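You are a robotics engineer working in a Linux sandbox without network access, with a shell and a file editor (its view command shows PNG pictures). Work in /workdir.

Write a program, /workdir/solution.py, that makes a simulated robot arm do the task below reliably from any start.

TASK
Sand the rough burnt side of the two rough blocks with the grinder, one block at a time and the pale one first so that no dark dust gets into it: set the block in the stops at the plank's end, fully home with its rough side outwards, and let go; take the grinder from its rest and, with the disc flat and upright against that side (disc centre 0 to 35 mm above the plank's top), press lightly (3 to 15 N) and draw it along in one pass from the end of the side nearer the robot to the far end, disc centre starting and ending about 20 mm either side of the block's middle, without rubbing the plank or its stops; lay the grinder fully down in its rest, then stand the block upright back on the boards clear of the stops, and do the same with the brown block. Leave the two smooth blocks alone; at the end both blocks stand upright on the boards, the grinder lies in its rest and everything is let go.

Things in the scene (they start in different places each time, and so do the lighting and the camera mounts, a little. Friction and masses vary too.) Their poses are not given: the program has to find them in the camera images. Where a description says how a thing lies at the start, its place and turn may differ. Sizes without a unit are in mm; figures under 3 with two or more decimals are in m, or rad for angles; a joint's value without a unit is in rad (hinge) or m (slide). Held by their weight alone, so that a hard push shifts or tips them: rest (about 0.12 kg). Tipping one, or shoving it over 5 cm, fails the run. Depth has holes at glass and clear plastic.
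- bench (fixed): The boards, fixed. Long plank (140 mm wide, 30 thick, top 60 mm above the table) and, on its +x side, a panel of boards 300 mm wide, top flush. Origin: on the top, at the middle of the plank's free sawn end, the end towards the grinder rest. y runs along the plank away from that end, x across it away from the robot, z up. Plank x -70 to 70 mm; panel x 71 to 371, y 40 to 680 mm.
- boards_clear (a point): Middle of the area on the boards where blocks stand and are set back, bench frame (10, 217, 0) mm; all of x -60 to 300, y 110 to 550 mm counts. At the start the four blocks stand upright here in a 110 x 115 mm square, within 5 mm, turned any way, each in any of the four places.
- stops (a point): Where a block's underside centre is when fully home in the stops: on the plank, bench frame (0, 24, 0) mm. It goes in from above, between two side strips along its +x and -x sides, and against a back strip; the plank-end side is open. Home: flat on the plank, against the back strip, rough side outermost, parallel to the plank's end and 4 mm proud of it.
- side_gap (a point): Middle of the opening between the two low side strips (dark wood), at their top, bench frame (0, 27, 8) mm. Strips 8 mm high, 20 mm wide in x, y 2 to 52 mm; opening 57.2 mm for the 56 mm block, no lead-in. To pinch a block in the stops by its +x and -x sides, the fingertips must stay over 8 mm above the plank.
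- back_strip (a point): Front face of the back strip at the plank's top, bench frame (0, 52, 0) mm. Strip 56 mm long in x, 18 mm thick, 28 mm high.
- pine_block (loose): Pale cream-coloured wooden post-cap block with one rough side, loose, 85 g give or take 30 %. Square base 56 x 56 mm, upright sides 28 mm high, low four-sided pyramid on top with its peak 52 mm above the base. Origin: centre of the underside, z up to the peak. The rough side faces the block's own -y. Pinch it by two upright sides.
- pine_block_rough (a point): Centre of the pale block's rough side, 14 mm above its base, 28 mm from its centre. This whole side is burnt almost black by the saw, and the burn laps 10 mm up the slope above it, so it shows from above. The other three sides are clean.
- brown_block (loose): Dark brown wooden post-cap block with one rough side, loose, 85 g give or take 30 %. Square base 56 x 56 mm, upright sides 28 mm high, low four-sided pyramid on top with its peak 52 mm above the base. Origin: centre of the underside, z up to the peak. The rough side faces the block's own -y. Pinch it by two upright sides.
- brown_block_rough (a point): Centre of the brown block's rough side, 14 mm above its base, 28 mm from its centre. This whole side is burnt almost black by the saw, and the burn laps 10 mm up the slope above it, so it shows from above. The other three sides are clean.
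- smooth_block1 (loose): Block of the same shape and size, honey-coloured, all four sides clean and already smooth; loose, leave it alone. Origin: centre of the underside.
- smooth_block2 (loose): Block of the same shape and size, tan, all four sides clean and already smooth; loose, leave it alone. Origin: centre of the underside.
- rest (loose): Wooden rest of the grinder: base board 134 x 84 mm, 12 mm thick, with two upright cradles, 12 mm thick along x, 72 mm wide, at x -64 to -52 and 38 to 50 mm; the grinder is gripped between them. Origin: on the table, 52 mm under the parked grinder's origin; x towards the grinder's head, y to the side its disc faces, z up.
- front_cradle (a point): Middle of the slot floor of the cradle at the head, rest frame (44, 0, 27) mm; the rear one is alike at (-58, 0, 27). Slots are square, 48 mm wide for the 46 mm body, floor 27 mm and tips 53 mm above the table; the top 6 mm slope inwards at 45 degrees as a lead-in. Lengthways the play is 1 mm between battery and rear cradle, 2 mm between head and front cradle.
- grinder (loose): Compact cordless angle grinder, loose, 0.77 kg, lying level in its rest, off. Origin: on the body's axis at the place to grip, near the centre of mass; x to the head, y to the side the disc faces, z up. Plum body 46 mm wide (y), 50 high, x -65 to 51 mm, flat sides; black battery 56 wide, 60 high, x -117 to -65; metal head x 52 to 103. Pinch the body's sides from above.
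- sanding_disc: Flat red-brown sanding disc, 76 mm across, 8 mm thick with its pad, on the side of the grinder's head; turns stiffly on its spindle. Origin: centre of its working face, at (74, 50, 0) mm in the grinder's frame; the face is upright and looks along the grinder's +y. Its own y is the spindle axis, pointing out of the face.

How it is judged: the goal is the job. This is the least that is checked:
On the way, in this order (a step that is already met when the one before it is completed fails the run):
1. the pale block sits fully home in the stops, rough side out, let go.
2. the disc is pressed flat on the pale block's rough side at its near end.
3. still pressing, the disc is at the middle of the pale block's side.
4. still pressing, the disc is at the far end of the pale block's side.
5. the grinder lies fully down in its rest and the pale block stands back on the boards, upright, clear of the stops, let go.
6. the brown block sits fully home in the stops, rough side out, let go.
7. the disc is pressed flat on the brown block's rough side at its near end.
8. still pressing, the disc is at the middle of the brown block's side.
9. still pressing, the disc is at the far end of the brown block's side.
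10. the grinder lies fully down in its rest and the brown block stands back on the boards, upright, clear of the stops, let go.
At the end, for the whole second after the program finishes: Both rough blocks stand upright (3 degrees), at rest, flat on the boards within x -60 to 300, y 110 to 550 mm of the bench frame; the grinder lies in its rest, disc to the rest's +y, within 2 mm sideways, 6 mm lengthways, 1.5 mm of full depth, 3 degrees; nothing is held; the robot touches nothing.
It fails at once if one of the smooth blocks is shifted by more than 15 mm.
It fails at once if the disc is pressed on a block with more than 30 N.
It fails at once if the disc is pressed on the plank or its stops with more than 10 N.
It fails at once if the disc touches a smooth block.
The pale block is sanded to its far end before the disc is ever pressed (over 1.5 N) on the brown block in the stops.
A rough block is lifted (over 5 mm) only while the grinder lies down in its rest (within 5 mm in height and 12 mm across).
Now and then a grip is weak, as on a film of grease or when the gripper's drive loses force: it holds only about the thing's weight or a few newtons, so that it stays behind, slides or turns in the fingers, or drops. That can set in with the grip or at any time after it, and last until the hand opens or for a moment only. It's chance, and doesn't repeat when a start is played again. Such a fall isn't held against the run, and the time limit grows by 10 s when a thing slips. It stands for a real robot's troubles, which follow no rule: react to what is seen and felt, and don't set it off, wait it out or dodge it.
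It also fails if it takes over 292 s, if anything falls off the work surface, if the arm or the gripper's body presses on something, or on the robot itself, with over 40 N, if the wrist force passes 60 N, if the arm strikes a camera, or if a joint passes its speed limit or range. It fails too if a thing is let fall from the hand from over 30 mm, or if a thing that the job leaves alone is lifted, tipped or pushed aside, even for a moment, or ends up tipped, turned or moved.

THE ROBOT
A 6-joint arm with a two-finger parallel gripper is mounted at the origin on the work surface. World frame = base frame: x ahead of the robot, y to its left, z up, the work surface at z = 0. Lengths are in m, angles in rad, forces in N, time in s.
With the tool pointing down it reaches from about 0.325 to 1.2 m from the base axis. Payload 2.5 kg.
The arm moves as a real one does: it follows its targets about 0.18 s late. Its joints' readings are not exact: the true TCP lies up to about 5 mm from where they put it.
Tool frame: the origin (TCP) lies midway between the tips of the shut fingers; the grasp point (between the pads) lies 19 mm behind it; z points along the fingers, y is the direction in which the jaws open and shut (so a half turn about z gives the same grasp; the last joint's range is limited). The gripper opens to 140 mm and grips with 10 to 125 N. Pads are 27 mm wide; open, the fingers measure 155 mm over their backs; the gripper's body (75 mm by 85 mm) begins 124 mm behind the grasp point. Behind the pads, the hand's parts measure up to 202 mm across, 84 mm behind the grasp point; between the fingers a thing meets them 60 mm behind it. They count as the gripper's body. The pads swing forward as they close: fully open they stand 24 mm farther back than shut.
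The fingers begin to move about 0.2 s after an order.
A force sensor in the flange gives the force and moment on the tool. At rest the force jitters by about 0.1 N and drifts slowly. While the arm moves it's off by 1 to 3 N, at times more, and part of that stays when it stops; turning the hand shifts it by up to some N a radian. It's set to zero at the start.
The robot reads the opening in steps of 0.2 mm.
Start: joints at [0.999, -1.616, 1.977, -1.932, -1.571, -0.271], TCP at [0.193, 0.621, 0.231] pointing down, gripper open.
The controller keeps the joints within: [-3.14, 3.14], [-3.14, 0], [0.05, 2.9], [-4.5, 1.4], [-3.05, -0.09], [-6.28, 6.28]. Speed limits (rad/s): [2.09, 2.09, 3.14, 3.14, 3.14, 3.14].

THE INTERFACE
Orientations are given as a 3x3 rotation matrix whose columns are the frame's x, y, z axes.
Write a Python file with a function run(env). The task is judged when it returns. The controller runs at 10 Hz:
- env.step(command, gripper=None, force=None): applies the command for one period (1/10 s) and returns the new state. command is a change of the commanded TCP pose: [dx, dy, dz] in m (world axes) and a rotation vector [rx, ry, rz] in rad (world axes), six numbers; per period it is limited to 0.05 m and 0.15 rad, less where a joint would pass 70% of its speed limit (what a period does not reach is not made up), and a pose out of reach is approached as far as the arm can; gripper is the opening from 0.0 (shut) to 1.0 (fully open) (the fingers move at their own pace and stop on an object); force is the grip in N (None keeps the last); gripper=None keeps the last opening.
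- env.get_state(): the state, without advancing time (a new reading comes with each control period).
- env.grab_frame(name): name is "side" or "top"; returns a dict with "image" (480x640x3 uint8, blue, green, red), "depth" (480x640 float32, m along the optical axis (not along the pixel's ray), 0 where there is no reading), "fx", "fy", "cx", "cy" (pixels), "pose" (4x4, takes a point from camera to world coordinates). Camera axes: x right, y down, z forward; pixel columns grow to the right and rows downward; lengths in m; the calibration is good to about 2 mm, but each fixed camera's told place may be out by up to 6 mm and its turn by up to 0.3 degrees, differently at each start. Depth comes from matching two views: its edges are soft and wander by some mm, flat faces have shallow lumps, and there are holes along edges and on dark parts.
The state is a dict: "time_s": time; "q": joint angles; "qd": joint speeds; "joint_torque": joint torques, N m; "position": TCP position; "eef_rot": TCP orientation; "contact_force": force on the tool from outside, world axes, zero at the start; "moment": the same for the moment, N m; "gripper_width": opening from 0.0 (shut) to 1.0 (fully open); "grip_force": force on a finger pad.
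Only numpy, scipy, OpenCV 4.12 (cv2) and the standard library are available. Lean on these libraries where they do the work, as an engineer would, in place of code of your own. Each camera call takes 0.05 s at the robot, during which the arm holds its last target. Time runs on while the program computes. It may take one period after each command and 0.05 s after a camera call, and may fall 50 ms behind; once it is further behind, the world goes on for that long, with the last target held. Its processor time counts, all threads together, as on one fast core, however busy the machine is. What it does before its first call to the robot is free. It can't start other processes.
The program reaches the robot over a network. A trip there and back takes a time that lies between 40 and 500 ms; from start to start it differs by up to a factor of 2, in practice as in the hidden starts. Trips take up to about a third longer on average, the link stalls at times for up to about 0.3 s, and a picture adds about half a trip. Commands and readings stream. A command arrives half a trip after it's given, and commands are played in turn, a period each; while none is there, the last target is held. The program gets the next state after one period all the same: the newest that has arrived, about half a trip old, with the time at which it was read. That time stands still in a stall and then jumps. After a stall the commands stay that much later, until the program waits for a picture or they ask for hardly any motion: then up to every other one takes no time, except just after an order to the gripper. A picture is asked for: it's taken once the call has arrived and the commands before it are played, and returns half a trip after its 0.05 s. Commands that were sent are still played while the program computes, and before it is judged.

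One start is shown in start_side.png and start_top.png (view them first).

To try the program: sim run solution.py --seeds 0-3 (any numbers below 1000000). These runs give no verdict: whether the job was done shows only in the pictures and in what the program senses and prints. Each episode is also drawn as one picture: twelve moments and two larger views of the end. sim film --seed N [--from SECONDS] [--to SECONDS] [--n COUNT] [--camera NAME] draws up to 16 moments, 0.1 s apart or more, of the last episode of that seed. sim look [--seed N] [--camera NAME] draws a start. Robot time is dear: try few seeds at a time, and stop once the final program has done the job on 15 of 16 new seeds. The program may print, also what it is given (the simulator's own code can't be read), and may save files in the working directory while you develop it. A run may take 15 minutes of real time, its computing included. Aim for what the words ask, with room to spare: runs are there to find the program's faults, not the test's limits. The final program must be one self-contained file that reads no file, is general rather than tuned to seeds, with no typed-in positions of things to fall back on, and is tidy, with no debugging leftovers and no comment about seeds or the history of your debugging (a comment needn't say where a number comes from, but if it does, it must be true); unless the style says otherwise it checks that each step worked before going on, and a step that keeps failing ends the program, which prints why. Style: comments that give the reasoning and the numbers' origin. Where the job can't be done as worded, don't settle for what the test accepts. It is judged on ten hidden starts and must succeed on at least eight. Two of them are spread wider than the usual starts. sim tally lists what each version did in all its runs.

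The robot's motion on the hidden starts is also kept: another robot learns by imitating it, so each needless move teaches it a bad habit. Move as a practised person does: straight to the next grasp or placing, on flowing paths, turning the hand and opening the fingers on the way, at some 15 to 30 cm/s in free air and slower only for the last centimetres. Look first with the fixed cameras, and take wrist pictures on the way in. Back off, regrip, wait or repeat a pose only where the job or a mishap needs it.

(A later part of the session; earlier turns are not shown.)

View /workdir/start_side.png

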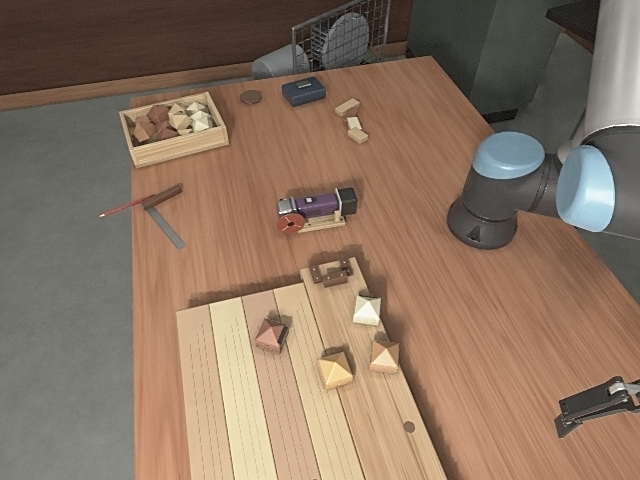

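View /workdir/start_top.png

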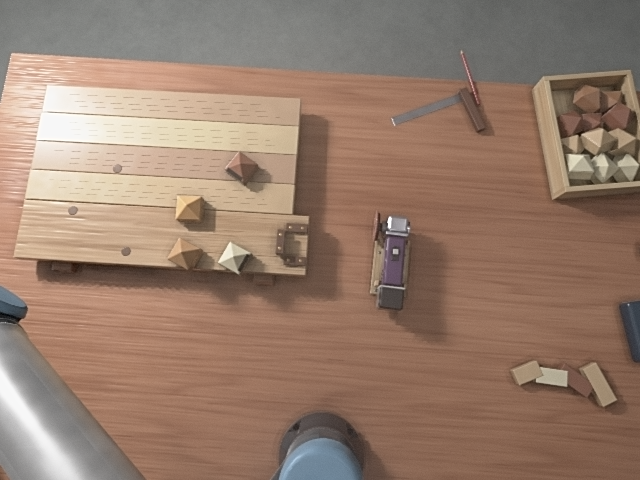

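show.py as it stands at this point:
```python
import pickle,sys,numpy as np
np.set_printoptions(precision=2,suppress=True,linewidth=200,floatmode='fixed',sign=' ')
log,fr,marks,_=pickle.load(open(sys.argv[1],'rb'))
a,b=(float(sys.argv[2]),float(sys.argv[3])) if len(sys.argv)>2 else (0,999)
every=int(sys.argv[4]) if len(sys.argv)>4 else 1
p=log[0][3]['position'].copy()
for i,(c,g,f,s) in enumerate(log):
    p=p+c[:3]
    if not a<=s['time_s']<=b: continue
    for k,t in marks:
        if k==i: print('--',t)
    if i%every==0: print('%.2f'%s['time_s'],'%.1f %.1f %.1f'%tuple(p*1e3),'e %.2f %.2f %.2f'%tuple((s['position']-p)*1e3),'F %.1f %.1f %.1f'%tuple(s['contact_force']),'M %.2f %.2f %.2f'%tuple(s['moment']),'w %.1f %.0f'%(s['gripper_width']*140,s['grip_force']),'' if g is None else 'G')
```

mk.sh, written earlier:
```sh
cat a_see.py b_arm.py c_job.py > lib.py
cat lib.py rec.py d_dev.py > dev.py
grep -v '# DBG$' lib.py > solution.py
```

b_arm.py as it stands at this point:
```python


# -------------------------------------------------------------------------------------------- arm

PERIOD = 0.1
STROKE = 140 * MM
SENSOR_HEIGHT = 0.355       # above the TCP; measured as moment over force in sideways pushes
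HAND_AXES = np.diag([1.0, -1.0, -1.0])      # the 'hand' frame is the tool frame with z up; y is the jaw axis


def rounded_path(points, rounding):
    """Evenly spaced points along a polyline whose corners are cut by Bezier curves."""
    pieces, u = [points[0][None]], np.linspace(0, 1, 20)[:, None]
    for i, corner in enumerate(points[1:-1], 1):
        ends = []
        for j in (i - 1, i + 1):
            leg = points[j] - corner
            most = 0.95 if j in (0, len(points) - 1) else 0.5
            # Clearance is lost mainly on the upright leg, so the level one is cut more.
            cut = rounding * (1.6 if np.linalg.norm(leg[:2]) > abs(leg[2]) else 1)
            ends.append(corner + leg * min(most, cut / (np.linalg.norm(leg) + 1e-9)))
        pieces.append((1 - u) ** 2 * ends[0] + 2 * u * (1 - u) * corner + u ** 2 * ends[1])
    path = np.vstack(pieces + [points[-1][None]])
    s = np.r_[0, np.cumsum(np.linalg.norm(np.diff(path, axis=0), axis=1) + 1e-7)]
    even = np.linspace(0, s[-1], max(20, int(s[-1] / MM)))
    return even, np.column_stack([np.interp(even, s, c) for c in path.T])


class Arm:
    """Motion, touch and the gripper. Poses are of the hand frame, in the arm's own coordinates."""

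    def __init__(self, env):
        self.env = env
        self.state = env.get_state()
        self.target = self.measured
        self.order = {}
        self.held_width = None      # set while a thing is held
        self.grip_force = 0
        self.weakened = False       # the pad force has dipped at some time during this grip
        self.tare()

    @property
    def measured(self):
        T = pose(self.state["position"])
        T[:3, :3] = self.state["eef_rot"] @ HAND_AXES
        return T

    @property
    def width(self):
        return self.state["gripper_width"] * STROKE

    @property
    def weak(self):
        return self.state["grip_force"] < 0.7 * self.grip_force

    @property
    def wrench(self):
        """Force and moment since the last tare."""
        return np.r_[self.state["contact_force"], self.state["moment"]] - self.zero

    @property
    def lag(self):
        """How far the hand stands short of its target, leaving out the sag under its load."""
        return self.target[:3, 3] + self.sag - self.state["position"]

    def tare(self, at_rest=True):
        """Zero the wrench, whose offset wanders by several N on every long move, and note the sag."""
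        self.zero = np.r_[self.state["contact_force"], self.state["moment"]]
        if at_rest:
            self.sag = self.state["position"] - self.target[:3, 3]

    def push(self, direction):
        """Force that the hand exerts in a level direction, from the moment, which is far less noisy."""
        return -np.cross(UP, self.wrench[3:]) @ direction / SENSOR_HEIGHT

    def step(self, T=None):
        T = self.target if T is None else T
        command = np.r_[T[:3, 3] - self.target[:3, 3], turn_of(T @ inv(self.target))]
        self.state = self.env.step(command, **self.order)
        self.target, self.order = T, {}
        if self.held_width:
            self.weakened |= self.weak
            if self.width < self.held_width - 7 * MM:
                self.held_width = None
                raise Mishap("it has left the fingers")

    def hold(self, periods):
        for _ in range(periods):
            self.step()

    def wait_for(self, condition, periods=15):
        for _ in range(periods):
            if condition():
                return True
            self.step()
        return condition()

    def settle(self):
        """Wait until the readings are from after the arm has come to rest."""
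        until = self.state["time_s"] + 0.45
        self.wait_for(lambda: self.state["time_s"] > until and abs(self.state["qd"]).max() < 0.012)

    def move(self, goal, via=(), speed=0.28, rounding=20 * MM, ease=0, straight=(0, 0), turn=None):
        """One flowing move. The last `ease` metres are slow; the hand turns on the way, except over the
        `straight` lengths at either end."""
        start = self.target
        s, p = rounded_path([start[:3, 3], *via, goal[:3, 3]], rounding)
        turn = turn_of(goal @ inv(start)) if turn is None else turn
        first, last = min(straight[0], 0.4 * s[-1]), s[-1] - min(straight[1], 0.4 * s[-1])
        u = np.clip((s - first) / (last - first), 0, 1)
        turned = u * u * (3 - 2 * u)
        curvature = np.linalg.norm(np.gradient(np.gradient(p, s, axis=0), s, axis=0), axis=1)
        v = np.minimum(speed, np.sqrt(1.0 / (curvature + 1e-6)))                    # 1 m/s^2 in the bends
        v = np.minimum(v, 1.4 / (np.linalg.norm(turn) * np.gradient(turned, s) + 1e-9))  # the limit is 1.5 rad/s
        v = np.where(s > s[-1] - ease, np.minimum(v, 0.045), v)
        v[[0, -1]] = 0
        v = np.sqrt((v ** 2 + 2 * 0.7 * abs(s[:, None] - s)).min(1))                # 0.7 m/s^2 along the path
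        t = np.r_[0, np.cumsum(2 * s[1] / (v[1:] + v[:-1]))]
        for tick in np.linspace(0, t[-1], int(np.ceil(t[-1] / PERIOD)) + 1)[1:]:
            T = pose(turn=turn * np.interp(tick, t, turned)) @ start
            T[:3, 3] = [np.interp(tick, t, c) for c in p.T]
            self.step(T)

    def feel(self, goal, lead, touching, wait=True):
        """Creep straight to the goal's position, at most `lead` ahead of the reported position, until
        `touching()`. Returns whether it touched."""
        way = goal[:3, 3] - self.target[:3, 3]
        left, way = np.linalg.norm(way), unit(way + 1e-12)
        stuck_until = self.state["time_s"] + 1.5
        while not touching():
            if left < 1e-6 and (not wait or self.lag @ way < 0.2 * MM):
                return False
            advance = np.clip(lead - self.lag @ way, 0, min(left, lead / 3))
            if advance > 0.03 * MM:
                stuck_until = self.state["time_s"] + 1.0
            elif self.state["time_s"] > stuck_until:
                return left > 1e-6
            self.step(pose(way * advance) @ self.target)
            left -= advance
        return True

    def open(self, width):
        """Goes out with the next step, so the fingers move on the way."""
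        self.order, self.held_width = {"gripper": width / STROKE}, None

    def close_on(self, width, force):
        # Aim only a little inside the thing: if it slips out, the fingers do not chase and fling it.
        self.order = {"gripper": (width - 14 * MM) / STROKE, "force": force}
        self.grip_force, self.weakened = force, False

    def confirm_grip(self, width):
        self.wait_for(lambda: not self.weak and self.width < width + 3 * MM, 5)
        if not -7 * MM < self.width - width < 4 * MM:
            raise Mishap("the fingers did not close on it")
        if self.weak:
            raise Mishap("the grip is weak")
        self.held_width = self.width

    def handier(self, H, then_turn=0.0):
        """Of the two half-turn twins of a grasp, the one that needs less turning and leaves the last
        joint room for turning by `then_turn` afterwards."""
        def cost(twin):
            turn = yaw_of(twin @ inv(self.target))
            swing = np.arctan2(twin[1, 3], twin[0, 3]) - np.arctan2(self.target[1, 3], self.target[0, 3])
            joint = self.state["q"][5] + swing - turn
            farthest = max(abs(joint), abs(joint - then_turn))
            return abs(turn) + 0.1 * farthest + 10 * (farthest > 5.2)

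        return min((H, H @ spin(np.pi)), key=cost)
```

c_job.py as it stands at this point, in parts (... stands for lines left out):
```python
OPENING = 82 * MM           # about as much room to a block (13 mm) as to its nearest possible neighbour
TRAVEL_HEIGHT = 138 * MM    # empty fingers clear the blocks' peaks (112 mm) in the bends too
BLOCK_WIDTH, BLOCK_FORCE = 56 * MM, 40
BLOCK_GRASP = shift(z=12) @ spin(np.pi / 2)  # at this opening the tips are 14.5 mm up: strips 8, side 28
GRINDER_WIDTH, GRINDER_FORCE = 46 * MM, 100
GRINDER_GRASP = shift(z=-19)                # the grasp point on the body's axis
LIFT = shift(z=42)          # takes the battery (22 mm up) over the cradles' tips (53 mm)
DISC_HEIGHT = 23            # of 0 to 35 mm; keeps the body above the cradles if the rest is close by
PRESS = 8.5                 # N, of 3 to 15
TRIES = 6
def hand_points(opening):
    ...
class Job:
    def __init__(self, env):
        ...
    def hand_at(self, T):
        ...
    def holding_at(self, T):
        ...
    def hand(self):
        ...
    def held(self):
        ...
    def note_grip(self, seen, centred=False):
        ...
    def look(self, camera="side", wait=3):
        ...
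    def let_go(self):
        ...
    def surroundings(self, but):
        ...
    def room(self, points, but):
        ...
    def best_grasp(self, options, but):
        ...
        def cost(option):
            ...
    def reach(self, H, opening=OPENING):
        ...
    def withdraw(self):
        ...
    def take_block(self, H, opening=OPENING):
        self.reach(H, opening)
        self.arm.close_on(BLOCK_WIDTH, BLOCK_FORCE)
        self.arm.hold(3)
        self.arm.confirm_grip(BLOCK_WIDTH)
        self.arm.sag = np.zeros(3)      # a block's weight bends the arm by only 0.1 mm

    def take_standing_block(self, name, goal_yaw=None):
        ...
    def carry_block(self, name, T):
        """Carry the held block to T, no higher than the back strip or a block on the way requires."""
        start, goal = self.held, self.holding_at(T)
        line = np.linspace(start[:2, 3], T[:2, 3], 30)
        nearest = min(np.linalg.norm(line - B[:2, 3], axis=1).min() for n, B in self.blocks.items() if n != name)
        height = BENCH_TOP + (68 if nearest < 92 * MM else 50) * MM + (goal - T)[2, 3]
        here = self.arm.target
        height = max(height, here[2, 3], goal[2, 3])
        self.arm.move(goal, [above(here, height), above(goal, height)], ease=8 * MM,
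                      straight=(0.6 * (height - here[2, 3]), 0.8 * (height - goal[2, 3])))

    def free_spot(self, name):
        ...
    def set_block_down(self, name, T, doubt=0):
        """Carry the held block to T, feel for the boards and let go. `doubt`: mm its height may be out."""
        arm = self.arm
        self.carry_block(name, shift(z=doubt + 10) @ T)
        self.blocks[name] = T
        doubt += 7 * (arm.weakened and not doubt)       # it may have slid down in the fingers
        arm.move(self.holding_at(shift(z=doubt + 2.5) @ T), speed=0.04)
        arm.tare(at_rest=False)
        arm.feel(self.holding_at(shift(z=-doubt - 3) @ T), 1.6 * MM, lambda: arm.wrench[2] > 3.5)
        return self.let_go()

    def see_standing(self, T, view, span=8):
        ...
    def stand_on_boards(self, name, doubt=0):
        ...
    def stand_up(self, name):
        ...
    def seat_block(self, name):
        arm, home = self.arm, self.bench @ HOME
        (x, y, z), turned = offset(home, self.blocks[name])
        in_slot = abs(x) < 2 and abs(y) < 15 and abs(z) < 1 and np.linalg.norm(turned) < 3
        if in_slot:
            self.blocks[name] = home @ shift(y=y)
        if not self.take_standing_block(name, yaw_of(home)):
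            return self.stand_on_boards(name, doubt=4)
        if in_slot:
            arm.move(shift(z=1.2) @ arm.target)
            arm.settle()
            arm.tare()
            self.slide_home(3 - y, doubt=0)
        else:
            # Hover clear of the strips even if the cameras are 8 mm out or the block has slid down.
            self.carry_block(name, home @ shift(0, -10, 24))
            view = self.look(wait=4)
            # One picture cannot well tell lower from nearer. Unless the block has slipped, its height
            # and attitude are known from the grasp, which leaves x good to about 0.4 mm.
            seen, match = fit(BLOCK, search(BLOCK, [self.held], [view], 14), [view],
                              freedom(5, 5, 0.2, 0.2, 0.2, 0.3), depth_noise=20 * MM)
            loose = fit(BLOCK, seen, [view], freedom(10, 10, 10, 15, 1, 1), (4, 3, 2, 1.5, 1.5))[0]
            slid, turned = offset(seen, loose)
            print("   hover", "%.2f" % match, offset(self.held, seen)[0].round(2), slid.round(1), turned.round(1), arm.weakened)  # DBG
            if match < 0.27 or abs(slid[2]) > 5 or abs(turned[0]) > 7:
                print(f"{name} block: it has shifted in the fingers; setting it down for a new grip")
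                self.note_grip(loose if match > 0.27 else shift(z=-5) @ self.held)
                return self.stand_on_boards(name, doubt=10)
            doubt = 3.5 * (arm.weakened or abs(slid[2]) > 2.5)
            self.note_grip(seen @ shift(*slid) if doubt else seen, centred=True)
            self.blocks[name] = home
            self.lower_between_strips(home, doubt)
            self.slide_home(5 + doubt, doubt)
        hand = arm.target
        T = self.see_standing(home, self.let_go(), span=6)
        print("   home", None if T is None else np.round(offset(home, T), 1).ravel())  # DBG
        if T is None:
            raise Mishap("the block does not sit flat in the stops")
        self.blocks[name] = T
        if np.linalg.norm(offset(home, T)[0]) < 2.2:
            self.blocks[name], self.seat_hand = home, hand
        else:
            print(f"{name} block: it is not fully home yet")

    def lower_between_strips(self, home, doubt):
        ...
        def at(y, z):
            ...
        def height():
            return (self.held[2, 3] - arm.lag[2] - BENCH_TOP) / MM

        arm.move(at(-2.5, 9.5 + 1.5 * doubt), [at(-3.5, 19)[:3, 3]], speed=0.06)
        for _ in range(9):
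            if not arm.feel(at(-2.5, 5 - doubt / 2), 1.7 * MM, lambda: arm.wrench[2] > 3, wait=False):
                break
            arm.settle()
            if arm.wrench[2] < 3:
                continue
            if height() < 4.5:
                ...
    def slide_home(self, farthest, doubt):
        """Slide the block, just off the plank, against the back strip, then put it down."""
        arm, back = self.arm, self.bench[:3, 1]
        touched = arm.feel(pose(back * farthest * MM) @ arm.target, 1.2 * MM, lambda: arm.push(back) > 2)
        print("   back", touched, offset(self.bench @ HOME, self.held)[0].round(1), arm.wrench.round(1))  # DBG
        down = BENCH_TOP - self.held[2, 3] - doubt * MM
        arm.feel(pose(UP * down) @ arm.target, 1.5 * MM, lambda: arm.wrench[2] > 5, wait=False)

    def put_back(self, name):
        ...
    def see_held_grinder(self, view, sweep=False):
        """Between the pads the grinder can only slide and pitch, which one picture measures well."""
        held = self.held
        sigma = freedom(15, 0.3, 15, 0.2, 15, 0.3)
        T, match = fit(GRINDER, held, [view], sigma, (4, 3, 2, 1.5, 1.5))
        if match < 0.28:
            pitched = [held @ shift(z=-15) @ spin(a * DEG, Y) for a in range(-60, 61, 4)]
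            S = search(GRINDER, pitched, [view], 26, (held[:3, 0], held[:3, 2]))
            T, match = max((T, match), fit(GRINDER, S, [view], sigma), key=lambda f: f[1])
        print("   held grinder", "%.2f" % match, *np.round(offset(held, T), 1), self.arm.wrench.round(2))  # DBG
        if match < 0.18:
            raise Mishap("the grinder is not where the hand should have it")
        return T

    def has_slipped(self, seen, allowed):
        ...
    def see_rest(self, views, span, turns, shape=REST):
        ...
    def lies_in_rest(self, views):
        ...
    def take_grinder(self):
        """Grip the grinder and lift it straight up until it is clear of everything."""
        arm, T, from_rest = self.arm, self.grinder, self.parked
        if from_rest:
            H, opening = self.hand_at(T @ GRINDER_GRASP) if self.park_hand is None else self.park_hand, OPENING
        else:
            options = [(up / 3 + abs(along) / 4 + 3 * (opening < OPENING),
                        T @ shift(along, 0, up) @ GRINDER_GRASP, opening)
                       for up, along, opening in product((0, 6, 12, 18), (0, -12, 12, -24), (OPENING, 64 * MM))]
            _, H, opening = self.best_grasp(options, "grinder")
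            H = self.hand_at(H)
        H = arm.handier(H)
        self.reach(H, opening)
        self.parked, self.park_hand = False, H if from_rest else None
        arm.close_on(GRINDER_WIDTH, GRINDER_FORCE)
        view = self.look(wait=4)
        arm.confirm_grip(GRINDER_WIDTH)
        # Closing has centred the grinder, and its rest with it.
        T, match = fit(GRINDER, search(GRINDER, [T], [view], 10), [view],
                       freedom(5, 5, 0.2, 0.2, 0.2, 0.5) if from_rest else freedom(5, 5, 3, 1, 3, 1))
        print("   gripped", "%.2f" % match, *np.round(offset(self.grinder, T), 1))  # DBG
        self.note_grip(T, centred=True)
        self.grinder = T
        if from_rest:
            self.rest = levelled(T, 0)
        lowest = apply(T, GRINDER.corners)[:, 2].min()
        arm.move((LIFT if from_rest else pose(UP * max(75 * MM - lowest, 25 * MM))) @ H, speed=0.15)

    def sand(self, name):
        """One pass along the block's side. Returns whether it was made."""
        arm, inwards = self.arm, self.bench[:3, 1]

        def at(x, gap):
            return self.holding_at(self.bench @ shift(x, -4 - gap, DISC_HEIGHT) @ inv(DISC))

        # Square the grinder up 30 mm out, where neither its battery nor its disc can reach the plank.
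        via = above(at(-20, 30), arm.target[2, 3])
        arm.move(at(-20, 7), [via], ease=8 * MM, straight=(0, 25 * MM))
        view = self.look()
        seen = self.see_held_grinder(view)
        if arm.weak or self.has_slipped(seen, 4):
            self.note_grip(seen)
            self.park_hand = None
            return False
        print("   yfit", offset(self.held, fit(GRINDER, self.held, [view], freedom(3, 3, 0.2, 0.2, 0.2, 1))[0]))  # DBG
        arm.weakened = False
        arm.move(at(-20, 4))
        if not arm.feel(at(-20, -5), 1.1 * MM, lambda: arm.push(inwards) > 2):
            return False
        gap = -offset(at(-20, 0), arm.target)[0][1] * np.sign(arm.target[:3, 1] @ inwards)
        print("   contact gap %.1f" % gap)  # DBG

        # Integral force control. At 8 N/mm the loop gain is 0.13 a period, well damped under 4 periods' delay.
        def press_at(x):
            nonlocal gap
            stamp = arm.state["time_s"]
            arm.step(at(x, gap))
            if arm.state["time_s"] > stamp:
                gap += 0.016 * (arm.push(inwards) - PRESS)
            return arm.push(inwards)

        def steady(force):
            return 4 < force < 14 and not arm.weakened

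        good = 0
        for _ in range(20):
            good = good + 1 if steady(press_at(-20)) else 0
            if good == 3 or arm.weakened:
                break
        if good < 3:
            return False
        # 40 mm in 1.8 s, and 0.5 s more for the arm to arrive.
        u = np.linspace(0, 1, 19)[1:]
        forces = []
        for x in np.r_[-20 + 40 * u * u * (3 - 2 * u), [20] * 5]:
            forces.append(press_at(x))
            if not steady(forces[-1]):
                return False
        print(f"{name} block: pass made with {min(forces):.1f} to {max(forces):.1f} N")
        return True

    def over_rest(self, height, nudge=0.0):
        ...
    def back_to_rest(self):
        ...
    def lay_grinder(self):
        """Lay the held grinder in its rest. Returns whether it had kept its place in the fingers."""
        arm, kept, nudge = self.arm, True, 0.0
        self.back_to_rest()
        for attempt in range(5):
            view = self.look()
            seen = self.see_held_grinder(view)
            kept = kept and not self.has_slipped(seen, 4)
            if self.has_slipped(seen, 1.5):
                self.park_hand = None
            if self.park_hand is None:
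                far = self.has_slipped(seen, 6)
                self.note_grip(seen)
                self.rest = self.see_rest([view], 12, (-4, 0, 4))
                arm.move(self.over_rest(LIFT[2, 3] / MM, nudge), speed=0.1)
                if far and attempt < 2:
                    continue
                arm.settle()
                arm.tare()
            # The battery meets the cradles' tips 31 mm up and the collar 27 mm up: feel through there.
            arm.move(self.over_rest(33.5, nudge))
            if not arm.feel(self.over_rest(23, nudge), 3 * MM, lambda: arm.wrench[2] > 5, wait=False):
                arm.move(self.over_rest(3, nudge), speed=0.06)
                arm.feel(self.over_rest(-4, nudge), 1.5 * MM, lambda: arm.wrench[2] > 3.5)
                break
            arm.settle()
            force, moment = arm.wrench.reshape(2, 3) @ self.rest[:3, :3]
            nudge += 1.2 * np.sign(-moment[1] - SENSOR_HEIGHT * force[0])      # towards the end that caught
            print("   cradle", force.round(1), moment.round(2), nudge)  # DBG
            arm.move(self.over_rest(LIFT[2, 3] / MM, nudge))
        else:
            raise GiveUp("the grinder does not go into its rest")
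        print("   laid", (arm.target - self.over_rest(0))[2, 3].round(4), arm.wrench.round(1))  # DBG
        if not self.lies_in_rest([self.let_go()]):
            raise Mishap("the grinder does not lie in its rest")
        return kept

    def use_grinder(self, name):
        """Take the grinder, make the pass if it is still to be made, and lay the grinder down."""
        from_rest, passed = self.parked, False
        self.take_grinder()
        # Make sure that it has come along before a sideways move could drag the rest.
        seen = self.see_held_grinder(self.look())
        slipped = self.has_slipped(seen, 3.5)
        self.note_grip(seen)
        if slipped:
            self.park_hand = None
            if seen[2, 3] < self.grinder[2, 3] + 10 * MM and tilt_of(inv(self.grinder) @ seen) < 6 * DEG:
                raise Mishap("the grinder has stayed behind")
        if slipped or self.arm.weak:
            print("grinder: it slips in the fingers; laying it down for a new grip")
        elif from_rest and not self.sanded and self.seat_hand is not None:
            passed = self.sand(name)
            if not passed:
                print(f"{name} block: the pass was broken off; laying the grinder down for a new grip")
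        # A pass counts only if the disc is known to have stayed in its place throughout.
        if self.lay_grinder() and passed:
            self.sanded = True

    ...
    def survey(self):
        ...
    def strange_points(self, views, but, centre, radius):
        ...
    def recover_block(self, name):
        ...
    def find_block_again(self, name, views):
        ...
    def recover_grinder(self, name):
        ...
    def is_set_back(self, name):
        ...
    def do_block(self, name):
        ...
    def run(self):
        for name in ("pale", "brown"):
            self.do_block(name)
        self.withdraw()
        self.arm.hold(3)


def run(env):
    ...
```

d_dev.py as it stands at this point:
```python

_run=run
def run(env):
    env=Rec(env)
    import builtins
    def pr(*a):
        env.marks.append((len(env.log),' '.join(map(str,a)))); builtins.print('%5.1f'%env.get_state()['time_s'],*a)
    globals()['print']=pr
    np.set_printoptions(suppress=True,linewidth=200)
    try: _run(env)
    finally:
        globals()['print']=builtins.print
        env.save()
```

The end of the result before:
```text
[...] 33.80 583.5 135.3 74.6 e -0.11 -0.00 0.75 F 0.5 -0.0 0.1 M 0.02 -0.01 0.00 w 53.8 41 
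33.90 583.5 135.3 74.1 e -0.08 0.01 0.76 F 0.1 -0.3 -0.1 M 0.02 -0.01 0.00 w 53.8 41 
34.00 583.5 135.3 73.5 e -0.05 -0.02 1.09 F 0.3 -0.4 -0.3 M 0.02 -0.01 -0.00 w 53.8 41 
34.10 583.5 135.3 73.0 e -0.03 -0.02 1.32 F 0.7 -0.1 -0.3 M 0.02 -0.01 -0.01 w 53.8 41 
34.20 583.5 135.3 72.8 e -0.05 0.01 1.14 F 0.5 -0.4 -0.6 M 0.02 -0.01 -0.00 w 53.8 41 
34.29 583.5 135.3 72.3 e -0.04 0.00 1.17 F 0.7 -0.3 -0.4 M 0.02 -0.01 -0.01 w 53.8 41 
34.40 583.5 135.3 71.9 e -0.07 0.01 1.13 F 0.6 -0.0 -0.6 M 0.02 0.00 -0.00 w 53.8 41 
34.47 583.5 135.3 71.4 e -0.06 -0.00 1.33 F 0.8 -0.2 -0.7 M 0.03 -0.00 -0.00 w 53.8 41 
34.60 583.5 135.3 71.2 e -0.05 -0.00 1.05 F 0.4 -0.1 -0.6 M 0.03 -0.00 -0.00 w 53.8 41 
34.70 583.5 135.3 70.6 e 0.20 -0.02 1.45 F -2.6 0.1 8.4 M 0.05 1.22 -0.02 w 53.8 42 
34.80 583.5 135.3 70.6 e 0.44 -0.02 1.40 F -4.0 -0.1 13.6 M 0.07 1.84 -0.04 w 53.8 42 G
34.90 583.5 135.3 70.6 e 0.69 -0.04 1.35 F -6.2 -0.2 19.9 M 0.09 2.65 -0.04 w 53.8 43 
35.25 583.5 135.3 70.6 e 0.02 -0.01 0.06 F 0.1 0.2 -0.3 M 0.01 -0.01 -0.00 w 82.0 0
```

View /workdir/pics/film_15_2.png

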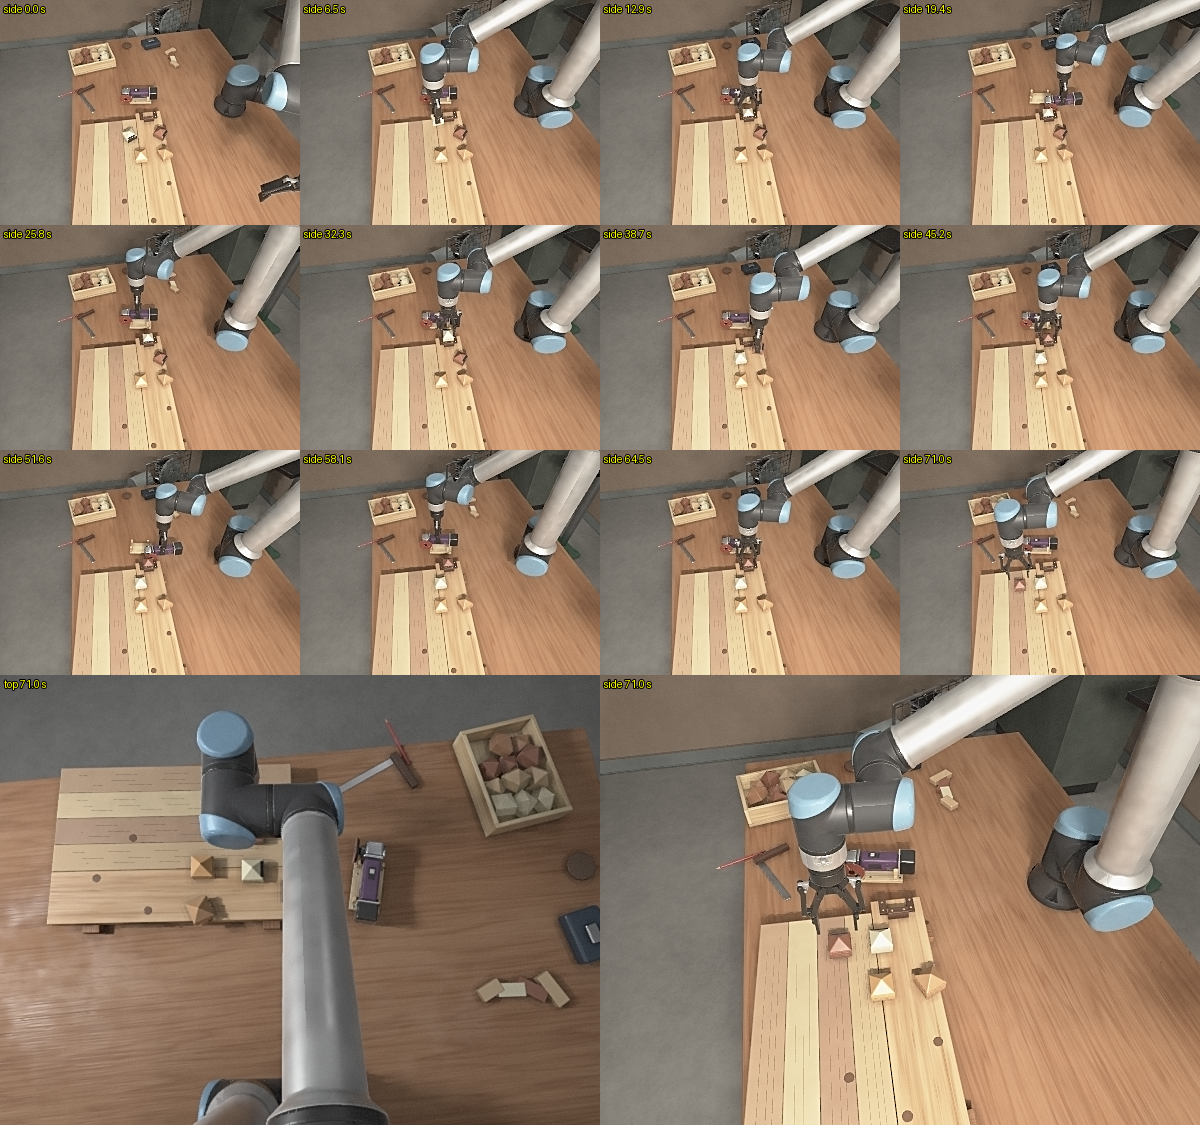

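```bash
cd /workdir; python3 show.py data/r_7900419548.pkl 20.5 25 2|cut -c1-110; echo; python3 show.py data/r_7903515147.pkl 69.7 71.5 |cut -c1-110; python3 - <<'E'
import pickle,numpy as np,glob
for p in sorted(glob.glob('/workdir/data/r_7*.pkl')):
    log=pickle.load(open(p,'rb'))[0]; seq=[];last=None
    for c,g,f,s in log:
        k=(round(s['gripper_width']*140,1),round(s['grip_force']/8)*8)
        if s['grip_force']>0 and (last is None or abs(k[0]-last[0])>.3 or abs(k[1]-last[1])>8): seq.append('%.1f:%.1f/%d'%(s['time_s'],k[0],s['grip_force']))
        last=k
    print(p[-14:],*seq)
E
```

```text
20.58 418.9 -55.9 65.2 e -0.66 -0.45 -0.57 F -1.4 2.1 -8.7 M -0.06 0.02 0.03 w 43.4 99 
20.78 419.0 -55.3 65.2 e -0.65 -0.44 -0.57 F -1.4 2.2 -8.7 M -0.05 0.02 0.03 w 43.4 99 
20.98 419.0 -54.7 65.2 e -0.65 -0.58 -0.53 F -1.8 -0.0 -8.5 M -0.79 0.18 -0.09 w 43.4 99 
--    contact gap -0.2
21.18 419.0 -54.6 65.2 e -0.60 -0.36 -0.44 F -3.4 -3.2 -8.0 M -2.00 0.62 -0.26 w 43.4 99 
21.38 419.4 -54.6 65.2 e -0.93 -0.31 -0.38 F -3.9 -4.2 -7.9 M -2.43 0.83 -0.35 w 43.4 99 
21.58 422.0 -54.7 65.2 e -3.36 -0.07 -0.40 F -4.1 -4.6 -8.0 M -2.44 0.84 -0.36 w 43.4 99 
21.78 426.6 -55.0 65.2 e -6.26 0.20 -0.44 F -3.9 -4.7 -8.0 M -2.39 0.83 -0.34 w 43.4 99 
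21.98 432.4 -55.4 65.2 e -8.43 0.34 -0.38 F -3.8 -5.9 -8.1 M -2.56 0.87 -0.34 w 43.4 99 
22.18 439.0 -55.9 65.2 e -9.70 0.39 -0.37 F -4.6 -4.8 -7.2 M -2.79 0.95 -0.32 w 43.4 99 
22.38 445.5 -56.4 65.2 e -10.00 0.39 -0.35 F -3.8 -6.7 -7.1 M -3.04 1.03 -0.32 w 43.4 99 
22.58 451.4 -56.9 65.2 e -9.38 0.33 -0.36 F -4.6 -8.1 -8.3 M -3.24 1.06 -0.27 w 43.4 99 
22.78 456.0 -57.3 65.2 e -7.81 0.21 -0.37 F -5.4 -7.0 -7.1 M -3.31 1.05 -0.23 w 43.4 99 
22.98 458.6 -57.5 65.2 e -5.28 0.01 -0.37 F -4.9 -6.6 -7.7 M -3.25 1.04 -0.22 w 43.4 99 
23.18 458.9 -57.6 65.2 e -2.17 -0.21 -0.38 F -4.5 -6.7 -7.2 M -3.19 1.01 -0.21 w 43.4 99 
23.38 458.9 -57.6 65.2 e -0.89 -0.31 -0.40 F -5.1 -6.1 -7.1 M -3.16 1.06 -0.19 w 43.4 99 
23.57 458.9 -57.6 65.2 e -0.68 -0.33 -0.40 F -5.2 -6.4 -7.1 M -3.12 1.04 -0.20 w 43.4 99 
-- pale block: pass made with 6.8 to 9.4 N
23.78 459.1 -69.6 69.7 e -0.91 11.57 -4.84 F -4.5 -5.1 -7.7 M -2.73 0.78 -0.18 w 43.4 99 
23.98 475.1 -103.7 75.5 e -16.69 39.76 -8.47 F -2.4 4.3 -8.5 M 0.24 0.13 0.03 w 43.4 100 
24.18 509.1 -143.7 75.6 e -41.57 55.06 -2.90 F -1.8 4.1 -7.5 M 0.12 0.34 0.04 w 43.4 100 
24.38 531.0 -169.3 75.6 e -36.24 43.64 -0.38 F -1.8 2.5 -7.8 M -0.14 -0.02 0.03 w 43.4 100 
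24.58 537.5 -176.9 75.6 e -16.62 19.62 -0.27 F -0.3 1.2 -8.2 M -0.28 -0.17 0.02 w 43.4 100 
24.78 537.5 -176.9 75.6 e -3.84 4.31 -0.43 F -0.8 2.1 -7.7 M -0.19 -0.09 0.03 w 43.4 100 

69.76 462.6 44.1 72.3 e -0.06 0.02 0.77 F -1.7 -2.6 -0.1 M -0.02 0.02 -0.01 w 82.0 0 
69.86 462.6 44.1 72.3 e -0.04 0.02 0.24 F -1.7 -3.0 -0.3 M -0.03 0.01 -0.01 w 78.0 0 
69.96 462.6 44.1 72.3 e 0.06 -0.02 0.15 F -14.6 1.0 46.6 M 1.12 5.02 0.00 w 54.2 35 
70.06 462.6 44.1 75.7 e 0.45 -0.15 -2.87 F -3.1 -2.4 6.5 M 0.06 0.50 -0.02 w 53.8 41 
70.16 462.6 44.1 85.6 e 0.43 -0.13 -12.79 F -3.1 -2.3 7.0 M 0.08 0.61 -0.02 w 53.8 41 
70.26 462.6 44.1 102.1 e 0.09 -0.03 -29.09 F -1.8 -3.0 -1.5 M -0.02 0.03 -0.01 w 53.8 41 
70.36 462.6 44.2 120.3 e -0.21 -0.01 -44.57 F -1.4 -4.0 -2.8 M -0.40 -0.06 0.03 w 53.8 41 
70.46 462.6 48.3 132.2 e -0.22 -4.19 -48.73 F -1.6 -4.0 -2.9 M -0.46 0.01 0.03 w 53.8 41 
70.56 462.7 61.4 138.9 e -0.12 -17.27 -42.53 F -2.4 -2.4 -2.4 M -0.07 0.01 -0.00 w 55.6 8 
70.66 462.8 82.7 140.3 e 0.08 -37.95 -28.63 F -1.2 -3.1 -2.2 M -0.07 0.01 -0.01 w 53.2 47 
70.76 462.9 109.4 140.3 e 0.13 -60.80 -15.58 F -2.0 -4.3 -0.6 M -0.17 0.00 -0.01 w 53.2 47 
70.86 463.1 136.6 140.3 e 0.14 -77.81 -6.82 F -1.7 -4.6 -0.7 M -0.21 0.00 -0.01 w 53.2 47 
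70.96 463.2 163.8 140.3 e 0.19 -87.70 -2.55 F -1.4 -3.9 -1.1 M -0.17 0.00 -0.00 w 53.2 47 
71.06 463.4 191.0 140.3 e 0.29 -92.01 -0.84 F -1.4 -3.8 -1.7 M -0.09 0.02 -0.01 w 53.2 47 
71.16 463.5 218.2 140.3 e 0.34 -93.67 -0.25 F -2.2 -3.3 -0.3 M -0.06 0.01 -0.01 w 53.2 47 
71.25 463.7 242.9 140.2 e 0.38 -94.03 0.08 F -1.6 -2.9 -1.5 M -0.04 0.01 -0.01 w 53.2 47 
71.35 463.8 260.5 136.3 e 0.44 -84.73 4.14 F -3.0 -3.1 -2.2 M -0.03 0.02 -0.01 w 53.2 47 
71.46 463.8 269.0 127.1 e 0.56 -64.25 13.34 F -0.7 -3.4 -2.1 M 0.00 0.01 -0.01 w 53.2 47 
7622122492.pkl 4.5:61.7/0 4.6:54.9/21 14.2:43.6/100 30.7:54.9/21 37.6:54.9/21 38.7:55.2/15 38.8:54.2/27 52.5:54.7/23 61.7:43.4/100 62.0:45.6/18 62.5:44.9/17 62.6:44.3/17 70.0:43.6/98 86.9:54.9/21
7628940031.pkl 4.3:54.9/21 14.5:54.9/20 26.5:43.6/98 26.8:45.6/15 28.1:39.1/104 37.5:43.6/98 55.4:54.9/21 62.4:54.9/20 73.0:43.4/98 90.8:54.9/21
7900403061.pkl 4.2:53.8/41 14.8:43.6/99 32.4:53.8/41 39.2:53.8/41 50.9:43.6/100 68.5:53.8/41
7900419548.pkl 4.8:63.9/0 4.9:53.8/41 16.0:43.6/98 31.7:53.8/41 37.8:53.8/41 48.6:43.6/99 64.6:53.8/41
7903275005.pkl 4.2:53.8/41 23.3:43.6/99 40.7:54.2/35 40.8:53.8/41 47.2:53.6/41 57.4:43.6/100 74.7:53.8/41
7903515147.pkl 4.0:54.1/35 4.1:53.8/41 16.2:43.6/99 33.4:54.2/35 33.5:53.8/41 40.6:54.1/34 40.7:53.6/41 52.5:43.6/99 70.0:54.2/35 70.1:53.8/41 70.6:55.6/7 70.7:53.2/46
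```

```bash
cd /workdir; cat > ed.py <<'E'
def sub(s,a,b):
    assert s.count(a)==1,(a,s.count(a)); return s.replace(a,b)
def between(s,a,b,new):
    i=s.index(a); j=s.index(b,i); return s[:i]+new+s[j:]
E
python3 - <<'E'
from ed import *
s=open('b_arm.py').read()
s=between(s,"        # Aim only a little inside","    def confirm_grip",'''        """The pads swing forward as they close and would hammer the thing onto its support, so they
        arrive with little force. They aim only 14 mm inside it, not to chase and fling it if it slips."""
        self.grip_force, self.weakened = force, False
        for newtons, periods in ((12, 2), (force, 3)):
            self.order = {"gripper": (width - 14 * MM) / STROKE, "force": newtons}
            self.hold(periods)

''')
open('b_arm.py','w').write(s)
s=open('c_job.py').read()
s=sub(s,"        self.arm.hold(3)\n        self.arm.confirm_grip(BLOCK_WIDTH)","        self.arm.confirm_grip(BLOCK_WIDTH)")
s=sub(s,"        view = self.look(wait=4)\n        arm.confirm_grip","        view = self.look(wait=0)\n        arm.confirm_grip")
s=sub(s,"        self.arm.move(goal, [above(here, height), above(goal, height)], ease=8 * MM,",
"""        # Out of the stops, lean the lift away from the back strip, or the bend would scrape it.
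        away = -6 * MM * self.bench[:3, 1] * (np.linalg.norm(offset(self.bench @ HOME, start)[0]) < 5)
        self.arm.move(goal, [above(here, height) + away, above(goal, height)], ease=8 * MM,""")
s=between(s,"            seen, match = fit(BLOCK, search(BLOCK, [self.held]","            self.blocks[name] = home\n",'''            square = freedom(5, 5, 0.2, 0.2, 0.2, 0.3)
            seen, match = fit(BLOCK, search(BLOCK, [self.held], [view], 14), [view], square, depth_noise=20 * MM)
            loose = fit(BLOCK, seen, [view], freedom(10, 10, 10, 15, 0.2, 0.3), (4, 3, 2, 1.5, 1.5))[0]
            slid, turned = offset(seen, loose)
            print("   hover", "%.2f" % match, offset(self.held, seen)[0].round(2), slid.round(1), turned.round(1), arm.weakened)  # DBG
            # On a block that has not slipped, the free fit is out by up to 3 mm and 5 degrees.
            if match < 0.27 or abs(slid[2]) > 6 or abs(turned[0]) > 8:
                print(f"{name} block: it has shifted in the fingers; setting it down for a new grip")
                self.note_grip(loose if match > 0.27 else shift(z=-5) @ self.held)
                return self.stand_on_boards(name, doubt=10)
            doubt = 3 * (arm.weakened or slid[2] < -3.5)
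            if doubt:
                lower = levelled(seen @ shift(*slid), seen[2, 3] + min(0, slid[2] + 1) * MM)
                seen = fit(BLOCK, lower, [view], square, depth_noise=20 * MM)[0]
            self.note_grip(seen, centred=True)
''')
s=sub(s,"if height() < 4.5:","if height() < 4:")
s=sub(s,"arm.feel(pose(UP * down) @ arm.target, 1.5 * MM, lambda: arm.wrench[2] > 5, wait=False)","arm.feel(pose(UP * down) @ arm.target, 1.2 * MM, lambda: arm.wrench[2] > 4, wait=False)")
s=sub(s,"down = BENCH_TOP - self.held[2, 3] - doubt * MM","down = BENCH_TOP - self.held[2, 3] + (0.3 - doubt) * MM")
s=sub(s,"1.6 * MM, lambda: arm.wrench[2] > 3.5)","1.4 * MM, lambda: arm.wrench[2] > 3)")
s=sub(s,"arm.move(self.over_rest(3, nudge)","arm.move(self.over_rest(3 if self.park_hand is not None and not sunk else 6, nudge)")
s=sub(s,"            if self.has_slipped(seen, 1.5):\n","            sunk = self.has_slipped(seen, 0.8)\n            if self.has_slipped(seen, 1.5):\n")
s=between(s,"        seen = self.see_held_grinder(self.look())\n        slipped","        if slipped:\n",'''        view = self.look()
        seen = self.see_held_grinder(view)
        slipped = self.has_slipped(seen, 4)
        if from_rest and not slipped:
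            # Its height is known from the grasp, so this clear view gives the better sideways place.
            level = fit(GRINDER, self.held, [view], freedom(3, 3, 0.2, 0.2, 0.2, 0.5))[0]
            self.rest = pose((level - self.held)[:3, 3] * (1, 1, 0)) @ self.rest
            print("   level", offset(self.held, level)[0].round(1))  # DBG
            self.note_grip(level, centred=True)
            seen = self.see_held_grinder(view)
        self.note_grip(seen)
''')
s=s.replace(", self.arm.wrench.round(2))  # DBG",")  # DBG").replace("0.2, 1))[0]))  # DBG","0.2, 1))[0])[0].round(1))  # DBG")
open('c_job.py','w').write(s)
E
cat > inj.py <<'E'

# dev only: open the jaws briefly N steps after the k-th grip, to force a drop
class Inj(Rec):
    plan={}; n=0; since=None; last=None; left=0
    def step(s,c,gripper=None,force=None):
        if force is not None and force>20: s.n+=1; s.since=0; s.last=(gripper,force)
        elif gripper is not None and force is None: s.since=None
        if s.since is not None:
            s.since+=1; p=s.plan.get(s.n)
            if p and s.since==p[0]: gripper=s.last[0]+p[1]/140; print('INJECT',s.n,p)
            if p and s.since==p[0]+p[2]: gripper=s.last[0]
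        return Rec.step(s,c,gripper,force)
Inj.plan=PLAN
Rec0=Rec
E
cat > inj.sh <<'E'
# usage: inj.sh seed plan
sh mk.sh; (cat lib.py rec.py; echo "PLAN=$2"; cat inj.py; sed 's/env=Rec(env)/env=Inj(env)/' d_dev.py) > inj_$1.py; sim run inj_$1.py --seeds $1
E
sh inj.sh 6 "{1:(17,20,3),3:(26,20,4)}" > o6.txt; sh inj.sh 7 "{2:(48,20,4)}" >o7.txt; cat o6.txt o7.txt
```

```text
seed 6: ran (120.57 s, 1.32 s of it while the program computed)
  peaks (forces smoothed over 0.04 s; joint_speed as a share of its limit): {'wrist_N': 55.25, 'joint_speed': 0.57}
  printed:
      0.7   > pale seat block 0.0
      5.6 INJECT 1 (17, 20, 3)
      6.3 pale block, seat block: it has left the fingers
      6.8    standing 0.08 [-19.2   7.6 -35.6] [-7.7 -0.9  5.6]
     10.3    stray 883 0.52 [ -0.6 -29.5 -32.3] tilt 89.2
     10.4    stray 150 0.28 [-312.2  140.8  114.7] tilt 94.8
     10.4    stray 72 0.18 [-281.8   72.5  144.8] tilt 85.3
     10.4   > pale stand up 10.0
     24.3    stray 1350 0.49 [  0.2 140.5   0.1] tilt 1.6
     24.4    stray 287 0.20 [-306.   118.9  100.3] tilt 95.0
     24.5    stray 139 0.19 [-280.7   72.1  143.5] tilt 86.7
     24.5   > pale seat block 24.0
     30.1    hover 0.47 [-2.12 -0.62  0.03] [0.2 0.5 0.8] [-0.2 -0.1 -0. ] False
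     30.5 INJECT 3 (26, 20, 4)
     31.8    strip 0.0 8.7 [-26.2   5.1  49.2] [ 1. -3.]
     33.3    strip -0.8 8.9 [-9.1  2.6 25.6] [-5. -9.]
     34.9    strip -0.4 8.9 [-14.    3.5  33.2] [-8. -6.]
     36.5    strip 0.0 8.8 [-20.2   5.   39.4] [-2. -9.]
     38.0    strip 0.4 8.9 [-22.2   4.9  38.9] [ 1. -7.]
     39.5    strip 0.10000000000000003 8.9 [-19.6   4.3  35.7] [ 4. -5.]
     41.0    strip -0.19999999999999996 8.9 [-14.9   3.5  30.9] [-4. -5.]
     42.6    strip 0.10000000000000003 8.8 [-21.1   4.8  39.8] [-0. -6.]
     44.1    strip 0.4 8.9 [-21.6   4.7  39.4] [-5. -5.]
     44.8 pale block, seat block: the block does not go between the strips
     45.3    standing 0.43 [-0.8  1.7  2.3] [-0.2  2.3 -0.2]
     45.3   > pale seat block 45.3
     50.1    back True [-0.1 -0.2  1.1] [-0.9 -1.7 -0.5 -1.   0.1  0.1]
     50.9    standing 0.49 [0.3 1.2 2.8] [-1.2  0.1 -0.5]
     50.9    home [ 0.2 -1.   0.  -0.   0.   0.3]
     50.9   > pale use grinder 50.9
     54.4    gripped 0.39 [ 2.9 -3.2 -0.1] [ 0.1 -0.2 -1.7]
     55.5    held grinder 0.39 [-0.3  0.  -1.6] [-0.  -0.3 -0.4]
     55.5    level [-0.1  0.4 -0.2]
     55.5    held grinder 0.39 [-0.1 -0.1 -1.2] [-0.  -0.4 -0.3]
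     57.2    held grinder 0.42 [ 0.4 -0.3  1.2] [0.1 1.1 0.3]
     57.2    yfit [ 0.2 -1.1  0.1]
     58.8    contact gap 0.6
     61.5 pale block: pass made with 6.8 to 8.7 N
     63.0    held grinder 0.40 [-0.5  0.4  0. ] [ 0.2  0.2 -0.3]
     66.6    laid -0.0006 [-2.6  0.4  8.   0.4  0.4 -0. ]
     67.1    rest 0.40 [-0.  -0.2  0.  -0.   0.   0.9]
     67.1    parked 0.39 [-0.3 -0.8 -0.5] [ 0.2 -0.  -1.4]
     67.1   > pale put back 67.1
     73.9    standing 0.52 [-1.5  0.7  0.3] [ 1.3  2.  -1.5]
     73.9   > brown seat block 73.9
     80.0    hover 0.51 [-0.03  1.36  0.  ] [-0.2 -0.1 -0.1] [ 0.1  0.  -0.3] False
     83.0    back True [0.  1.1 1.5] [ 0.5 -3.  -1.  -1.2  0.1 -0. ]
     83.9    standing 0.53 [-0.9  2.3  2.4] [ 0.6  1.5 -0.9]
     83.9    home [ 0.1 -1.1  0.   0.   0.  -0.6]
     83.9   > brown use grinder 83.9
     87.5    gripped 0.37 [ 0.1 -0.5 -0.2] [ 0.1 -0.  -1.2]
     88.6    held grinder 0.44 [-0.8 -0.1 -8.4] [0.2 1.3 0.9]
     88.6 grinder: it slips in the fingers; laying it down for a new grip
     89.5    held grinder 0.43 [0.1 0.2 0.4] [ 0.1 -0.4  0.5]
     89.5    rest 0.35 [-0.8  0.7 -0.  -0.   0.  -1.6]
     95.4    laid -0.0034 [-0.8  0.7  5.7  0.2  0.2  0. ]
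     95.9    rest 0.37 [ 0.4  0.1  0.  -0.   0.   1.1]
     95.9    parked 0.35 [ 0.2  0.3 -0.3] [ 0.   0.2 -1.4]
     95.9   > brown use grinder 95.9
     98.7    gripped 0.36 [ 0.6  0.2 -0.1] [ 0.   0.  -0.5]
     99.8    held grinder 0.36 [-0.2  0.  -0.6] [-0.1  0.2 -0.1]
     99.8    level [-0.1  0.3 -0.1]
     99.8    held grinder 0.36 [-0.1 -0.1 -0.3] [-0.1  0.1 -0.1]
    101.6    held grinder 0.38 [ 0.6 -0.3 -0. ] [ 0.1 -0.5  0.2]
    101.6    yfit [ 0.5 -1.  -0.1]
    103.0    contact gap 1.0
    105.6 brown block: pass made with 6.7 to 8.4 N
    107.2    held grinder 0.38 [-0.2  0.4 -0.4] [ 0.1 -0.8  0.1]
    110.7    laid -0.0006 [-2.1  1.8  8.4  0.3  0.4 -0. ]
    111.2    rest 0.39 [-0.4  0.2 -0.  -0.   0.   0.8]
    111.2    parked 0.37 [ 0.4 -0.8 -0.3] [ 0.1 -0.2 -0.5]
    111.2   > brown put back 111.2
    118.2    standing 0.53 [-1.6  1.5  1.8] [ 1.   1.9 -1.3]
    119.2 Both blocks are sanded and set back; the grinder lies in its rest.
    LOG /workdir/data/r_8120857951.pkl
seed 6 drawn, picture: /workdir/pics/film_16_6.png
1 run
seed 7: ran (97.32 s, 1.0 s of it while the program computed)
  peaks (forces smoothed over 0.04 s; joint_speed as a share of its limit): {'wrist_N': 32.61, 'joint_speed': 0.52}
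  printed:
      0.7   > pale seat block 0.0
      6.3    hover 0.43 [-1.31 -1.71  0.07] [ 0.   2.5 -0.9] [ 5.  -0.1  0.1] False
      9.2    back True [0.  0.9 1.5] [-0.8 -4.  -0.1 -1.4  0.3 -0.1]
     10.0    standing 0.46 [-0.1  4.8  2.1] [ 4.2  1.7 -1. ]
     10.0    home [ 0.1 -0.2  0.   0.   0.   0.2]
     10.0   > pale use grinder 10.0
     13.9    gripped 0.42 [ 0.2 -5.8  0.1] [ 0.1 -0.4  0.4]
     15.0    held grinder 0.40 [-0.1  0.6 -0.2] [-0.1 -0.5  0.2]
     15.0    level [0.1 1.2 0.2]
     15.0    held grinder 0.40 [0.3 0.3 0.4] [-0.1 -0.3  0.1]
     17.3    held grinder 0.36 [-1.2  0.2 -1.3] [-0.2  0.3 -0.1]
     17.3    yfit [-0.6  1.1 -0.1]
     18.7 INJECT 2 (48, 20, 4)
     19.4 pale block, use grinder: it has left the fingers
     20.0    rest 0.45 [-0.7 -0.1 -0.  -0.   0.  -0.5]
     20.0    parked 0.08 [-1.7 -8.6 -2. ] [-0.3  4.8 -5.7]
     23.3    rest 0.37 [ 0.1  2.3  0.  -0.   0.  -0.5]
     23.3    rest 0.39 [-0.  -0.1  0.   0.   0.  -0.1]
     23.3    parked 0.09 [-0.7 -2.4 -3. ] [-0.5 -2.1 -0. ]
     23.7    stray grinder 0.37 [-14.7 285.7  33.5] [ 8.3 -0.7 -9.6]
     23.7    standing 0.49 [-0.2  2.1  0.7] [ 4.5 -0.1  0.5]
     23.7   > pale use grinder 23.1
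     27.1    gripped 0.37 [0.9 2.9 0.4] [ 0.1 -0.4  0.8]
     28.5    held grinder 0.39 [-1.1 -0.6 -0.6] [-0.1  1.9 -1.2]
     30.6    held grinder 0.42 [ 1.3 -0.2  2.1] [ 0.1 -1.   0.6]
     30.6    rest 0.49 [-1.3 -3.1  0.   0.  -0.  -0.1]
     34.7    laid 0.0024 [-1.5  0.9  4.8  0.3  0.2  0. ]
     35.2    rest 0.57 [-1.  -3.4 -0.   0.  -0.  -0.6]
     35.2    parked 0.41 [0.2 0.1 1.1] [ 0.  -0.5  0.7]
     35.2   > pale use grinder 35.2
     36.3    gripped 0.43 [-0.6 -2.   0.2] [ 0.1 -0.4  0.1]
     37.5    held grinder 0.43 [-0.5  0.4 -0.3] [-0.1 -0.1  0.1]
     37.5    level [-0.3  1.   0.1]
     37.5    held grinder 0.43 [0.1 0.1 0.2] [-0.1 -0.2  0.1]
     39.7    held grinder 0.37 [-1.1  0.4 -2.1] [-0.2 -0.7 -0.1]
     39.7    yfit [-0.4  1.5 -0.1]
     41.6    contact gap -0.3
     44.2 pale block: pass made with 9.1 to 10.0 N
     46.4    held grinder 0.42 [-0.1  0.3  0. ] [-0.   0.3 -0.1]
     50.0    laid -0.0006 [-0.  -0.4  4.1  0.1  0.1  0. ]
     50.5    rest 0.58 [ 0.2 -1.1 -0.   0.  -0.  -0.6]
     50.5    parked 0.40 [0.  0.1 0.1] [-0.2 -1.3  0.6]
     50.5   > pale put back 50.5
     57.5    standing 0.52 [0.3 0.8 0.2] [ 2.  -0.5  0.1]
     57.5   > brown seat block 57.5
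     63.4    hover 0.43 [-0.83  3.14  0.01] [ 0.2 -0.5  0.4] [-2.8 -0.1  0.1] False
     66.7    back True [0.  2.1 1.5] [-1.6 -5.2  1.  -1.6  0.4 -0.1]
     67.5    standing 0.39 [2.  1.5 2.5] [ 0.7 -3.7  1.2]
     67.5    home [ 0.7 -0.2  0.   0.  -0.   0.1]
     67.5   > brown use grinder 67.5
     71.7 brown block, use grinder: the grip is weak
     72.2    rest 0.57 [-0.1 -0.1  0.   0.  -0.  -0.2]
     72.2    parked 0.41 [0.2 0.9 0.2] [-0.1 -1.2  0.9]
     72.2   > brown use grinder 72.2
     73.2    gripped 0.43 [-0.1 -1.7  0. ] [ 0.1 -0.3  0.5]
     74.3    held grinder 0.41 [-0.3  0.5 -0.2] [-0.2 -0.2  0.1]
     74.3    level [-0.1  1.   0.1]
     74.3    held grinder 0.41 [0.2 0.2 0.3] [-0.1 -0.1  0.1]
     76.6    held grinder 0.36 [-1.2  0.4 -1.5] [-0.2 -0.3  0. ]
     76.6    yfit [-0.6  1.4 -0.1]
     78.5    contact gap -0.2
     81.1 brown block: pass made with 8.8 to 10.3 N
     83.2    held grinder 0.43 [-0.1  0.3  0.1] [-0.1 -0.2  0. ]
     86.9    laid -0.0009 [-1.3  1.5  8.3  0.5  0.3 -0. ]
     87.4    rest 0.57 [ 0.2 -1.4  0.   0.  -0.  -0.8]
     87.4    parked 0.42 [0.2 1.1 0.6] [ 0.  -1.5  0.8]
     87.4   > brown put back 87.4
     94.9    standing 0.48 [ 0.6 -0.2  0.1] [-0.8 -1.   0.4]
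     95.9 Both blocks are sanded and set back; the grinder lies in its rest.
    LOG /workdir/data/r_8207540073.pkl
seed 7 drawn, picture: /workdir/pics/film_17_7.png
1 run
```

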